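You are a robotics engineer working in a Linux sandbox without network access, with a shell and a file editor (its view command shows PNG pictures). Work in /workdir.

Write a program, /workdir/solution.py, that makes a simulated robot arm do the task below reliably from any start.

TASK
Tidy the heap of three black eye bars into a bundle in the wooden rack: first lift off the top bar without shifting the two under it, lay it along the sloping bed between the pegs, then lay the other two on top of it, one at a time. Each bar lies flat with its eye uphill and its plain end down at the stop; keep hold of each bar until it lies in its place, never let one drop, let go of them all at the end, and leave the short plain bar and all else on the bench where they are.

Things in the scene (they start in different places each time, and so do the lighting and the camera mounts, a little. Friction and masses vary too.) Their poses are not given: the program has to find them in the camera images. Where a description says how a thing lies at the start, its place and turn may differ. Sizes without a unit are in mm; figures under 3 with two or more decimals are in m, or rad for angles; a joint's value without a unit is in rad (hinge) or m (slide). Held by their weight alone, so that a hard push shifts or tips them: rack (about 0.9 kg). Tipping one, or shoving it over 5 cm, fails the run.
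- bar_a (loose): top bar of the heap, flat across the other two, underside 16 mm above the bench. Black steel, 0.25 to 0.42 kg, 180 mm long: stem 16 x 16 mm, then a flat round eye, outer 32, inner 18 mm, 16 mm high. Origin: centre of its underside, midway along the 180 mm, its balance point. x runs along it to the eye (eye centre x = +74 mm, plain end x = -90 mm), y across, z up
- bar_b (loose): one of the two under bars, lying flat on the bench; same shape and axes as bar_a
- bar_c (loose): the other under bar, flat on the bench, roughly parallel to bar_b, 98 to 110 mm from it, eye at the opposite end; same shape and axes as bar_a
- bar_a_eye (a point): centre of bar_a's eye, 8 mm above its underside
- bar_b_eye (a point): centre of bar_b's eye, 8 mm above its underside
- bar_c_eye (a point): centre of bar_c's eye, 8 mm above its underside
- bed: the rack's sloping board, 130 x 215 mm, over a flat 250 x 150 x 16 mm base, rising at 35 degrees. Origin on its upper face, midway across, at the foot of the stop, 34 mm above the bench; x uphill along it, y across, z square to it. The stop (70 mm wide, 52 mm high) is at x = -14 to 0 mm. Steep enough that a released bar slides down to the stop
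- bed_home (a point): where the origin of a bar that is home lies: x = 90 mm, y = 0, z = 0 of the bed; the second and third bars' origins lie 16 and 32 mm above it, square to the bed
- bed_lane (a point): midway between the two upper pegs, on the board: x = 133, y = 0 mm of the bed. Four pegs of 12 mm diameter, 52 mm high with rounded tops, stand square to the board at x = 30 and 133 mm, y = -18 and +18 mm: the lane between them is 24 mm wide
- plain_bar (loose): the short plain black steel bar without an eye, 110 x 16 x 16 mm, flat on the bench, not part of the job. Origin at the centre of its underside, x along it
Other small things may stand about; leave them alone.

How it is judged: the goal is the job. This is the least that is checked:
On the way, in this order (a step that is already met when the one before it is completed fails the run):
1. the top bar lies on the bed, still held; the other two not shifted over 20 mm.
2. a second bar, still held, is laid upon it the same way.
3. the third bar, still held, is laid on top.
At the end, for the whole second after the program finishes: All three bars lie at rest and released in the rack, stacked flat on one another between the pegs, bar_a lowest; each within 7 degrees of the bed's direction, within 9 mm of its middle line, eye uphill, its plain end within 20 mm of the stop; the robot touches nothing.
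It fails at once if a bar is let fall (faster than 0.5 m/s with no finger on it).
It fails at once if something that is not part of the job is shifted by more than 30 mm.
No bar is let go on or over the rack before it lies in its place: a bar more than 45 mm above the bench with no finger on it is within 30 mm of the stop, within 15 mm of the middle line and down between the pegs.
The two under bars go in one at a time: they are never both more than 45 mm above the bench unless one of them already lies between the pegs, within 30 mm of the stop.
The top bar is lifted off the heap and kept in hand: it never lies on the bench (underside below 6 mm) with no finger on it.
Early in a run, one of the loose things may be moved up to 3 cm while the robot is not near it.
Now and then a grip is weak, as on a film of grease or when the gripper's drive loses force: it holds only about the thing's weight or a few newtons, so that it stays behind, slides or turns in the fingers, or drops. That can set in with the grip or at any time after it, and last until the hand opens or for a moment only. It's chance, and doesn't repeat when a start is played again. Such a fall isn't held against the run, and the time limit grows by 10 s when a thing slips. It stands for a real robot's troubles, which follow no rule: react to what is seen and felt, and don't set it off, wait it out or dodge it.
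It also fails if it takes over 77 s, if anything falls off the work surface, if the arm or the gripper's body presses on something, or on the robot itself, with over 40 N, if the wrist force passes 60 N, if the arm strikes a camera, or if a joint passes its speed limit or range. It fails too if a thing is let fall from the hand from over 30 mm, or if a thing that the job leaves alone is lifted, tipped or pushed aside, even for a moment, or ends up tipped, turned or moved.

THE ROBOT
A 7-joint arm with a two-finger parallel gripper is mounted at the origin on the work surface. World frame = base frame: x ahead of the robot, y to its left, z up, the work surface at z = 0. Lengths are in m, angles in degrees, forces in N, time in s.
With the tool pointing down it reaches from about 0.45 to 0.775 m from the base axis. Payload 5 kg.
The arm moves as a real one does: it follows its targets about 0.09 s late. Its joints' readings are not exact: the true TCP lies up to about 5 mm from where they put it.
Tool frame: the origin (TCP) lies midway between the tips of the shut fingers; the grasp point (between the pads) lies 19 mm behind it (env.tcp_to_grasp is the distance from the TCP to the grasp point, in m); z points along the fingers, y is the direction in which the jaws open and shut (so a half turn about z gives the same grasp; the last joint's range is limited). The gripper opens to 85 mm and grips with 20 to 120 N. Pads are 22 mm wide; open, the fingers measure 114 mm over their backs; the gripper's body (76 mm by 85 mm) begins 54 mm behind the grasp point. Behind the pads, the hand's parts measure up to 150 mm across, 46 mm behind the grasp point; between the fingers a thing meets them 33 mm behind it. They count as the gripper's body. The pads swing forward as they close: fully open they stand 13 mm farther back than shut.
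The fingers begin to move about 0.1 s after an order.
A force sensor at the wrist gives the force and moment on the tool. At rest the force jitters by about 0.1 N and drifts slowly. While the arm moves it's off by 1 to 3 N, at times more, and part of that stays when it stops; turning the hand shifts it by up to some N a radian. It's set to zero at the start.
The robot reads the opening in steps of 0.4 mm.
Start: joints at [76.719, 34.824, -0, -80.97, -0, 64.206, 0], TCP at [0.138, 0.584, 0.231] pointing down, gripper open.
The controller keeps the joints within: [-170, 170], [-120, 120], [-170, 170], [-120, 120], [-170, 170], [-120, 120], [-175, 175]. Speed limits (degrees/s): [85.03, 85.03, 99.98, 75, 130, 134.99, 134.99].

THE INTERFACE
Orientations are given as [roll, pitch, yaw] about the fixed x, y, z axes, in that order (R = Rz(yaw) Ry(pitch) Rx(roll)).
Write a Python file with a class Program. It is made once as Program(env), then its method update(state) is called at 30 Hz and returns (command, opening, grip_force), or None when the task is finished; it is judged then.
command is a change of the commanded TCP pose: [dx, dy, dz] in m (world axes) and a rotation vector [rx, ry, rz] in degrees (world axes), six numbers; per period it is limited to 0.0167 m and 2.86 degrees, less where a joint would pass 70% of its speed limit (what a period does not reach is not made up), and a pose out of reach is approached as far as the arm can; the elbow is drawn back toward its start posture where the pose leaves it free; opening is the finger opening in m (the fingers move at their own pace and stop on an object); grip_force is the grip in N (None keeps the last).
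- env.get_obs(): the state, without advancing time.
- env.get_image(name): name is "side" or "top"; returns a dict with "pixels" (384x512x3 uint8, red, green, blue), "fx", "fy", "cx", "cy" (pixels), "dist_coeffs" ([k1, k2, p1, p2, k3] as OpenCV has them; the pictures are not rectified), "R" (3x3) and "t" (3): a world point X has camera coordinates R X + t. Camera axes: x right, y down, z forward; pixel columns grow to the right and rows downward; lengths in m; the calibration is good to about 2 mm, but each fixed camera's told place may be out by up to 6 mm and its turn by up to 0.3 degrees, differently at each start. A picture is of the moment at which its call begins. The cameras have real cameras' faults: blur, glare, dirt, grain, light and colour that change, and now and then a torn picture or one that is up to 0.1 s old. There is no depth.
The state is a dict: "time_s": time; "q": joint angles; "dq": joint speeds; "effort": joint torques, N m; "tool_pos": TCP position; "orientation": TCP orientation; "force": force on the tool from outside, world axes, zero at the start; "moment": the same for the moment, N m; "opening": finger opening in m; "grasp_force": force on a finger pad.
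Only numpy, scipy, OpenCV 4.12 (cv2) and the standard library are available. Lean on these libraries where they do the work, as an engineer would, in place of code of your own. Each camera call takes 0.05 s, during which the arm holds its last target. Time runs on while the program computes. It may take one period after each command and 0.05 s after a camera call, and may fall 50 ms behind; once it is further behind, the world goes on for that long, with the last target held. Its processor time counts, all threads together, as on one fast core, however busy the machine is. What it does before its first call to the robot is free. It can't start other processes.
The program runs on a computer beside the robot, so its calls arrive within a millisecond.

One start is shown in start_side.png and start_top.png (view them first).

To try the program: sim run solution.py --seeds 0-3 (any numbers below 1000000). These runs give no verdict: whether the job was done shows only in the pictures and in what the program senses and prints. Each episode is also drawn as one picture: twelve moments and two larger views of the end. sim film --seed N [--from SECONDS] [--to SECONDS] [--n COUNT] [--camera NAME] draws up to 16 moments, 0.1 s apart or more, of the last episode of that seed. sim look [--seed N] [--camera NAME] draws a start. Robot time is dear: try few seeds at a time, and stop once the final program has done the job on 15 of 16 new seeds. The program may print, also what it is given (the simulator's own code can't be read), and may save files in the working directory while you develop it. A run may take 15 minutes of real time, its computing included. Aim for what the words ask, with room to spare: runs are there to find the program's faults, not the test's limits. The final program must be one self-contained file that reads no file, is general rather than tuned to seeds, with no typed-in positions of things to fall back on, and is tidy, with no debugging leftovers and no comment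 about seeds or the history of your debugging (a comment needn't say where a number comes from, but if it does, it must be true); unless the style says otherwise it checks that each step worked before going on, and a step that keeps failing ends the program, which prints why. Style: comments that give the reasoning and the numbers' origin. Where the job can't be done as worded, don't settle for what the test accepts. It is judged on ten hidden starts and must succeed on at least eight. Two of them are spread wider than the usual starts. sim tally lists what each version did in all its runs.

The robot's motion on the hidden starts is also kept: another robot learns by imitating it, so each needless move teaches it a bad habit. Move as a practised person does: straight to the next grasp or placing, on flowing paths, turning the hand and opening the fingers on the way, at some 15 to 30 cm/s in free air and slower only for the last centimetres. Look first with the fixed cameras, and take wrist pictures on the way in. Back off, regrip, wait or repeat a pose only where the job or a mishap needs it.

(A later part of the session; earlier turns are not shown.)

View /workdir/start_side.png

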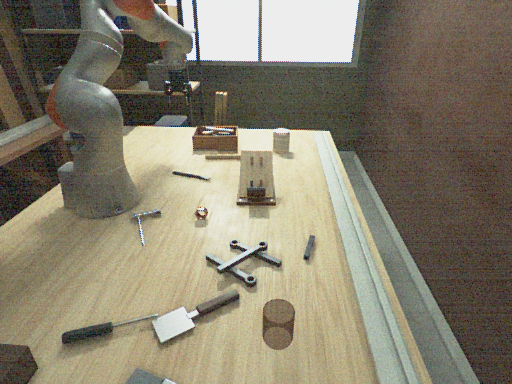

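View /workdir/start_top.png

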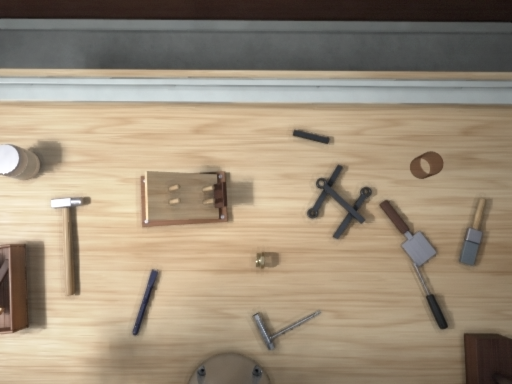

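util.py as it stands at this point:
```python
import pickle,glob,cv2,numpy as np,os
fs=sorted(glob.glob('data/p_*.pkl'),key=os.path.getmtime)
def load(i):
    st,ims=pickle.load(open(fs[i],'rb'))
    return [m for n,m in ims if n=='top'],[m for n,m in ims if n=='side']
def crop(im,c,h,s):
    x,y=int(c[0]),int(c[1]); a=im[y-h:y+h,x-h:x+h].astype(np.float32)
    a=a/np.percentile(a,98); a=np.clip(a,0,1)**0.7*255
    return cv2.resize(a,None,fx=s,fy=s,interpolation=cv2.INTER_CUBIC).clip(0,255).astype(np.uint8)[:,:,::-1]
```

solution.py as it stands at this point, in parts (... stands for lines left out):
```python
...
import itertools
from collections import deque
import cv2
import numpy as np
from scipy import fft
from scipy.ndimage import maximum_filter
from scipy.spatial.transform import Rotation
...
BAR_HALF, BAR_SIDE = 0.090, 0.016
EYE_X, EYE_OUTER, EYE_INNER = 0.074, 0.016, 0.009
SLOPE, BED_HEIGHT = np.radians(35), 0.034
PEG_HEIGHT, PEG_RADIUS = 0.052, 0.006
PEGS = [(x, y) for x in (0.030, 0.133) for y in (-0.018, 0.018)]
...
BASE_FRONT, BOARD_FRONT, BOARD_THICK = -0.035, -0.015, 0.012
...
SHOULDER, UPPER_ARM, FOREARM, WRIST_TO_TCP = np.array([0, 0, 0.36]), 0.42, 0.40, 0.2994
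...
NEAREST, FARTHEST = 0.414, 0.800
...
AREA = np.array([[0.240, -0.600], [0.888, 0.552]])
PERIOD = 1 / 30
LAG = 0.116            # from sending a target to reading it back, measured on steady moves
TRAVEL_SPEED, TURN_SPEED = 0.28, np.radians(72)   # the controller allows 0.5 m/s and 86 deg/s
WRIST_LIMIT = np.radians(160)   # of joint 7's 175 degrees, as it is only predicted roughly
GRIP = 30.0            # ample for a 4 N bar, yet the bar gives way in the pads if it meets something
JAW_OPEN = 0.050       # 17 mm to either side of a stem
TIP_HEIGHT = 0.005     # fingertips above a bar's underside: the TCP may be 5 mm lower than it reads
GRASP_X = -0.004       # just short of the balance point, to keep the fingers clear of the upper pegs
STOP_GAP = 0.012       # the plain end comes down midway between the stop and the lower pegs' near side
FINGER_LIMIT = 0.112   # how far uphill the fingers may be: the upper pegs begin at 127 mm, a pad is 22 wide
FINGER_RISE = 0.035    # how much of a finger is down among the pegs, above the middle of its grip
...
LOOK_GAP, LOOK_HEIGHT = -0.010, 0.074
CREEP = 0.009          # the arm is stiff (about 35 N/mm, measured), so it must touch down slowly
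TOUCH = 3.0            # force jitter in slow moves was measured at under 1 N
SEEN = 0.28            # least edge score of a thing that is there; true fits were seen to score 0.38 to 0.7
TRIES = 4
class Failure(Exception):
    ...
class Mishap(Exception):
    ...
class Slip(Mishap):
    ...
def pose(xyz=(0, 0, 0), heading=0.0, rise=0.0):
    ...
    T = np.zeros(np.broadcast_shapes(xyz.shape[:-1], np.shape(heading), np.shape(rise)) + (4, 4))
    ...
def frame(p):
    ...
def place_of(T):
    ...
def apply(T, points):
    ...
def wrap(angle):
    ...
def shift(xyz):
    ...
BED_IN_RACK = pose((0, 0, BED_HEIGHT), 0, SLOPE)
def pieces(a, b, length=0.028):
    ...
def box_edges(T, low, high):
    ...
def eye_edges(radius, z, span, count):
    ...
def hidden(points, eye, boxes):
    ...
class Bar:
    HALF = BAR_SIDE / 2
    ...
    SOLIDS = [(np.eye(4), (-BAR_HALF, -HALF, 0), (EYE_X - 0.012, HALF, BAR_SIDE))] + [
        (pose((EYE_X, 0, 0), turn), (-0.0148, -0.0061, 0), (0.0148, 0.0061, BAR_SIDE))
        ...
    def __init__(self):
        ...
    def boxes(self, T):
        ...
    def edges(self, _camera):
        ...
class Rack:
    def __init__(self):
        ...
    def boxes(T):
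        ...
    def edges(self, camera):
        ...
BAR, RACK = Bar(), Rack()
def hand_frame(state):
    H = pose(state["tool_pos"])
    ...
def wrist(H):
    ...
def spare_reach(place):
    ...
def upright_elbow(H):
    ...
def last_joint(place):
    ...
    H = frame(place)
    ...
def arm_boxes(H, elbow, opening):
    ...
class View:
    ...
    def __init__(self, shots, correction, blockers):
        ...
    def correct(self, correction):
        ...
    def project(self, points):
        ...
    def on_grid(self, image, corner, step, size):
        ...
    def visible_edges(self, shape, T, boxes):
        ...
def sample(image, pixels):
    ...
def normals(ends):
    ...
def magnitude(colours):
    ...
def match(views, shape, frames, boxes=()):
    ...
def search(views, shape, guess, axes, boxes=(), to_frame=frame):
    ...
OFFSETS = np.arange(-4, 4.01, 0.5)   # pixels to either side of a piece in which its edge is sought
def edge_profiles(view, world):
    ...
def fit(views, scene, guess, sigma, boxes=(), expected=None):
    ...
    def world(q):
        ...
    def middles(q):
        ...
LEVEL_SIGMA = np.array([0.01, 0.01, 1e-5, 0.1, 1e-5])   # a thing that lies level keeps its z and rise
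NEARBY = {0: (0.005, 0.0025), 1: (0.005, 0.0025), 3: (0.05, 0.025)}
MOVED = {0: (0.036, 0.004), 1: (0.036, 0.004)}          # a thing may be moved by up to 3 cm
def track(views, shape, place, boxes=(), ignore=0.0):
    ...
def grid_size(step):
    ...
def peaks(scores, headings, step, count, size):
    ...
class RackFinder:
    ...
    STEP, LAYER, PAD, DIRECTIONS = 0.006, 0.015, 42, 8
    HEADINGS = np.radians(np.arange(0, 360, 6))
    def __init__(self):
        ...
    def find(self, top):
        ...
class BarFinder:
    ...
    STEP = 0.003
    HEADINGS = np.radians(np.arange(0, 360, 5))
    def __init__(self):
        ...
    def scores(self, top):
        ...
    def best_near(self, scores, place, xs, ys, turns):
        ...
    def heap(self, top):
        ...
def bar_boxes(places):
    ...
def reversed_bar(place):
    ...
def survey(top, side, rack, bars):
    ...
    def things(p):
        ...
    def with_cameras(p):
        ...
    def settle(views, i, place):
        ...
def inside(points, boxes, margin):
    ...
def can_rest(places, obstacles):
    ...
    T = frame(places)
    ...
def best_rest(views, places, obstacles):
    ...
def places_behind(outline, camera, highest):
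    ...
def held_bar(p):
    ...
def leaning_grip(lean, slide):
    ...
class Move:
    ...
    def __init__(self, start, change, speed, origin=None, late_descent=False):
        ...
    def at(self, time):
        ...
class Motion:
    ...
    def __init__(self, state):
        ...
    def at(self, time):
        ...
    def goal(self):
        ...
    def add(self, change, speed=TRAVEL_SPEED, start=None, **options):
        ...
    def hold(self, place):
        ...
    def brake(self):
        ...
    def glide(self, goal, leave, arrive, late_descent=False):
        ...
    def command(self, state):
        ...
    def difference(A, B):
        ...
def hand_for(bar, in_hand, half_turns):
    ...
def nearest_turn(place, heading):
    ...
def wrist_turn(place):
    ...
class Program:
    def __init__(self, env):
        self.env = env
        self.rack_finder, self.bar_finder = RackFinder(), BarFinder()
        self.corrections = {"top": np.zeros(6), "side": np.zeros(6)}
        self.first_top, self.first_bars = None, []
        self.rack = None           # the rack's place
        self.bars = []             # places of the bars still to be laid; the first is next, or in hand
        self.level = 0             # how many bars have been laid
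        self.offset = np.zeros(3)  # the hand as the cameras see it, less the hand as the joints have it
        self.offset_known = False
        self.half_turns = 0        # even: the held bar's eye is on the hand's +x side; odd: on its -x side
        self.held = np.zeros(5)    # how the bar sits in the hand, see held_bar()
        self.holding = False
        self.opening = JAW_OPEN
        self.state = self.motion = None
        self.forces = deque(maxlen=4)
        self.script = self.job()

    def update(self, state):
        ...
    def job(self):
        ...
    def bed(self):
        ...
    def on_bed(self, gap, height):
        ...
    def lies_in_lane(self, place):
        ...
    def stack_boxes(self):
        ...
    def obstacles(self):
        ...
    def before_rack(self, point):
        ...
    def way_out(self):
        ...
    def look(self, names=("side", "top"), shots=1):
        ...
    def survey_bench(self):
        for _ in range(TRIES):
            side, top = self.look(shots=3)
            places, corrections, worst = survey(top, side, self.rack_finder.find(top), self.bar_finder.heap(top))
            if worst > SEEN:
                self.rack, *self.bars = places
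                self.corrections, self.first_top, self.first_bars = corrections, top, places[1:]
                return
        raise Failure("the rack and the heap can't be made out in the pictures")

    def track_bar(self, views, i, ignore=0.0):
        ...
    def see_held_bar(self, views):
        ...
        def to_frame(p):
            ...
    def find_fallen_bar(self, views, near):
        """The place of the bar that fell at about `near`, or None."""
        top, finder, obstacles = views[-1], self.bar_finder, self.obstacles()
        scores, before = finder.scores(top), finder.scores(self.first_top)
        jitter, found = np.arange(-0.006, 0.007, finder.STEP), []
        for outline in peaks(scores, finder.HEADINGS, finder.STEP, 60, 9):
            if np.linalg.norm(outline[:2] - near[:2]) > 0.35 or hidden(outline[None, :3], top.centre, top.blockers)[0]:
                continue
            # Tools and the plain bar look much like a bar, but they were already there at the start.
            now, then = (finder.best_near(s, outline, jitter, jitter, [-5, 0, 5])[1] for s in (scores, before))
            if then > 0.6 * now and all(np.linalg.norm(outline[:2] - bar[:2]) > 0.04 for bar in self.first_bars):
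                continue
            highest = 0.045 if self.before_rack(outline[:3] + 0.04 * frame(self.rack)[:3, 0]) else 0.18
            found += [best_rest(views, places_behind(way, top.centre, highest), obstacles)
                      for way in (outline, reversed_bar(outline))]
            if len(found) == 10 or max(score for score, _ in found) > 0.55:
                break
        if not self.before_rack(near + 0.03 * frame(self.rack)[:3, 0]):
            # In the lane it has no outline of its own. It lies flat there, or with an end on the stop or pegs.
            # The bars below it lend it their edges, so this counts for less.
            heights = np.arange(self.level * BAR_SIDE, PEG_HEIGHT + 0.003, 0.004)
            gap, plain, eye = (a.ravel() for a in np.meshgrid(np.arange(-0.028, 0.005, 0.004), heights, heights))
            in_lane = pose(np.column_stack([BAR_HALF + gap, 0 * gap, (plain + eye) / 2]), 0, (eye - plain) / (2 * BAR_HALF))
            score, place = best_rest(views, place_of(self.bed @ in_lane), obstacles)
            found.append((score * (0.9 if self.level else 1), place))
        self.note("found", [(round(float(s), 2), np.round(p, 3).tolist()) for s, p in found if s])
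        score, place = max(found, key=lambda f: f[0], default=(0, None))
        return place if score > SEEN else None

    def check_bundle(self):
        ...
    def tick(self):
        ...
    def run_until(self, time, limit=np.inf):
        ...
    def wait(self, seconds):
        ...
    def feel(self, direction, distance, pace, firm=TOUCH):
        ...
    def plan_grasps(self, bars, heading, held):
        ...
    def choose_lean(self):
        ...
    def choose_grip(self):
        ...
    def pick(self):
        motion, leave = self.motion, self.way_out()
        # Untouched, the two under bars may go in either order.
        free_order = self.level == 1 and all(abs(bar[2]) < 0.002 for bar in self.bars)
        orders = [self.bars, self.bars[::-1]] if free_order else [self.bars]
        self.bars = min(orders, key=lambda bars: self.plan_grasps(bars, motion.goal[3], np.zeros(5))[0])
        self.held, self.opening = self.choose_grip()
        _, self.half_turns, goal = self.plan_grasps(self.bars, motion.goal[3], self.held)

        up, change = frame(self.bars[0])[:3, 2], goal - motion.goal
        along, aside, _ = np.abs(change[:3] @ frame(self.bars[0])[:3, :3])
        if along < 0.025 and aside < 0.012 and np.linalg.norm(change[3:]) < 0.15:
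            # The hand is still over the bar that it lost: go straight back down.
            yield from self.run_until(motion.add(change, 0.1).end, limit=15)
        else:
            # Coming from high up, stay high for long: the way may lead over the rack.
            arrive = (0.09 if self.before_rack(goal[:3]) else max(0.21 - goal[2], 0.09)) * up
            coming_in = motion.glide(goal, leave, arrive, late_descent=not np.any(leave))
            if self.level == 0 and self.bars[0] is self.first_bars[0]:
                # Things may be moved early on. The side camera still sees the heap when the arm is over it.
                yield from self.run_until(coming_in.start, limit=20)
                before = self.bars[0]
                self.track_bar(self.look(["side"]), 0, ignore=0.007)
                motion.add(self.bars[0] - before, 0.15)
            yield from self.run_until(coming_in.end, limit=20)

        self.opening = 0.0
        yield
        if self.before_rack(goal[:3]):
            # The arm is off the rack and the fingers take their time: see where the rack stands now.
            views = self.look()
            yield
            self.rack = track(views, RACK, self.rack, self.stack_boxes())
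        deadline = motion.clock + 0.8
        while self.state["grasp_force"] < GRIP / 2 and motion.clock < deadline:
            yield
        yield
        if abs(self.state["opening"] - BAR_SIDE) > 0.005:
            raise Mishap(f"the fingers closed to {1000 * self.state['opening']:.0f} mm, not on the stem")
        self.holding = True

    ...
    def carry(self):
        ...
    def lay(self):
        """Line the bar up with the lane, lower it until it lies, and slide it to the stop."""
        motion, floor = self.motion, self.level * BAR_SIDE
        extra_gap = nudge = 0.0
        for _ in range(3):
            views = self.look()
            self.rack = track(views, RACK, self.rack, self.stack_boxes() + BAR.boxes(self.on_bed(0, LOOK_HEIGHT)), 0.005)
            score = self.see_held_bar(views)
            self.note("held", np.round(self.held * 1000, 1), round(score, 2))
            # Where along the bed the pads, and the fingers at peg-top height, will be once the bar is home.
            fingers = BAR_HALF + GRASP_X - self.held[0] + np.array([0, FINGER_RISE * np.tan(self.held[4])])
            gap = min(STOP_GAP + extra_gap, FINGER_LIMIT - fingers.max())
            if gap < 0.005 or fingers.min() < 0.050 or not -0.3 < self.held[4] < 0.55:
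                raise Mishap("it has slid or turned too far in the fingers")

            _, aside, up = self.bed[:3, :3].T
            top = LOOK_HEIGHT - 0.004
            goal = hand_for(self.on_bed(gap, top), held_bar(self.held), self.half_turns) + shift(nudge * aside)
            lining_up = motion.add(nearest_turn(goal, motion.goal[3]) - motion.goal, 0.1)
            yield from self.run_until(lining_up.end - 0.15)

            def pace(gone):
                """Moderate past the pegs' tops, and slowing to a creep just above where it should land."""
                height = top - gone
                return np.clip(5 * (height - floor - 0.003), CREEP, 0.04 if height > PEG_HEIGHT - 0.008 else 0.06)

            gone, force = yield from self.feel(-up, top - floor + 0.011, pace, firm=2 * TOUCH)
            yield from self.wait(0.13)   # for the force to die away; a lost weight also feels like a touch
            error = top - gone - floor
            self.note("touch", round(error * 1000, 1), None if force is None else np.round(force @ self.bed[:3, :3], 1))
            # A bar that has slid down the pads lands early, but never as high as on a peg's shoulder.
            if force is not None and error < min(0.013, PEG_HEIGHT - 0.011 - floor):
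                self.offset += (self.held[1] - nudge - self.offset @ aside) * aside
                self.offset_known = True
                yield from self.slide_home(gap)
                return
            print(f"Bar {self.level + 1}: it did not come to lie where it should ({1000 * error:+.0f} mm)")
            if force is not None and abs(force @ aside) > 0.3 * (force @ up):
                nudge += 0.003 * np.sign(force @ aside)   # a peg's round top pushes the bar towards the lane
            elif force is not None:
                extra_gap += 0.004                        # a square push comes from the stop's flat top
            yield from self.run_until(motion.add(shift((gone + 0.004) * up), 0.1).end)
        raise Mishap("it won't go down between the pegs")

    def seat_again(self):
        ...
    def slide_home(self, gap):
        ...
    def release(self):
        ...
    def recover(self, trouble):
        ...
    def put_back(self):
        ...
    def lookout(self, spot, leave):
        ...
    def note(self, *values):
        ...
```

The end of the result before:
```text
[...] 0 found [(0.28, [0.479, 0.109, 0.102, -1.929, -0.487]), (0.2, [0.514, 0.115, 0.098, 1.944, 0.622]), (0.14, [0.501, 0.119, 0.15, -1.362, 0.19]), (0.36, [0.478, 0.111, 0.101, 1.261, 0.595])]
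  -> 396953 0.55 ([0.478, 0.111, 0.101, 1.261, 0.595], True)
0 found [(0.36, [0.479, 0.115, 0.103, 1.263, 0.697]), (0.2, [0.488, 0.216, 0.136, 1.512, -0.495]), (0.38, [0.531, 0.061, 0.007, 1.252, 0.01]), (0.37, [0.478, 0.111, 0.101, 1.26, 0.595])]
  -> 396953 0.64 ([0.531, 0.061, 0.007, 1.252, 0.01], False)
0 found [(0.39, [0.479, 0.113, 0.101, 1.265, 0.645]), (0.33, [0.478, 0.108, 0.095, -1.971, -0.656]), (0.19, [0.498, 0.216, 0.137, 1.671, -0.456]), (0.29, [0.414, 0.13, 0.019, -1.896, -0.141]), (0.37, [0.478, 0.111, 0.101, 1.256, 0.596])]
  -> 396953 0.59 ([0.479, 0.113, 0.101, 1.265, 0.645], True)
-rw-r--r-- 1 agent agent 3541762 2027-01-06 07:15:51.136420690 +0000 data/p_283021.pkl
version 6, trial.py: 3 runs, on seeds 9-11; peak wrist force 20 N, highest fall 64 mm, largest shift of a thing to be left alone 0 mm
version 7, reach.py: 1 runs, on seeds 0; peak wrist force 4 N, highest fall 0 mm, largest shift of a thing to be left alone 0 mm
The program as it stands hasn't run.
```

```bash
cd /workdir; python3 - <<'E'
s=open('solution.py').read()
def rep(a,b):
    global s
    assert s.count(a)==1,(a,s.count(a)); s=s.replace(a,b)
rep('''        scores, before = finder.scores(top), finder.scores(self.first_top)
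''','''        scores = finder.scores(top)
        before = np.maximum(finder.scores(self.first_top), finder.scores(self.last_top))
''')
rep("# Tools and the plain bar look much like a bar, but they were already there at the start.","# Tools, the plain bar and the rack's edges look much like a bar, but they were there before.")
rep('''            if then > 0.6 * now and all(np.linalg.norm(outline[:2] - bar[:2]) > 0.04 for bar in self.first_bars):''','''            if then > 0.6 * now and all(np.linalg.norm((outline - bar)[:2]) > 0.04 for bar in self.first_bars + self.bars):''')
rep('''        self.first_top, self.first_bars = None, []
''','''        self.first_top = self.last_top = None   # top views from the start and from the last grasp
        self.first_bars = []
''')
rep('''                self.corrections, self.first_top, self.first_bars = corrections, top, places[1:]
''','''                self.corrections, self.first_bars = corrections, places[1:]
                self.first_top = self.last_top = top
''')
rep('''            views = self.look()
            yield
            self.rack = track''','''            views = self.look()
            self.last_top = views[-1]
            yield
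            self.rack = track''')
open('solution.py','w').write(s)
E
for s in 23 24 27 28 29 31 32 33; do sim look --seed $s --camera top; done > l.txt; python3 - <<'E'
import cv2,numpy as np,sys
sys.path.insert(0,'/workdir')
from util import *
for s,l in zip((23,24,27,28,29,31,32,33),open('/workdir/l.txt')):
    a=cv2.resize(cv2.imread(l.split()[-1]),(128,96),interpolation=cv2.INTER_AREA).mean(2)
    g=lambda x:(lambda y:y/np.linalg.norm(y))((x-cv2.blur(x,(5,5))).ravel())
    sc=[g(a)@g(cv2.resize(load(i)[0][0]['pixels'],(128,96),interpolation=cv2.INTER_AREA).mean(2)) for i in range(12,32)]
    print(s,fs[12+np.argmax(sc)],max(sc))
E
```

```text
23 data/p_173305.pkl 1.0
24 data/p_44662.pkl 1.0
27 data/p_281226.pkl 0.9999999999999998
28 data/p_127153.pkl 1.0
29 data/p_329911.pkl 0.9999999999999999
31 data/p_339562.pkl 0.9999999999999998
32 data/p_283021.pkl 0.9999999999999999
33 data/p_4471.pkl 1.0
```

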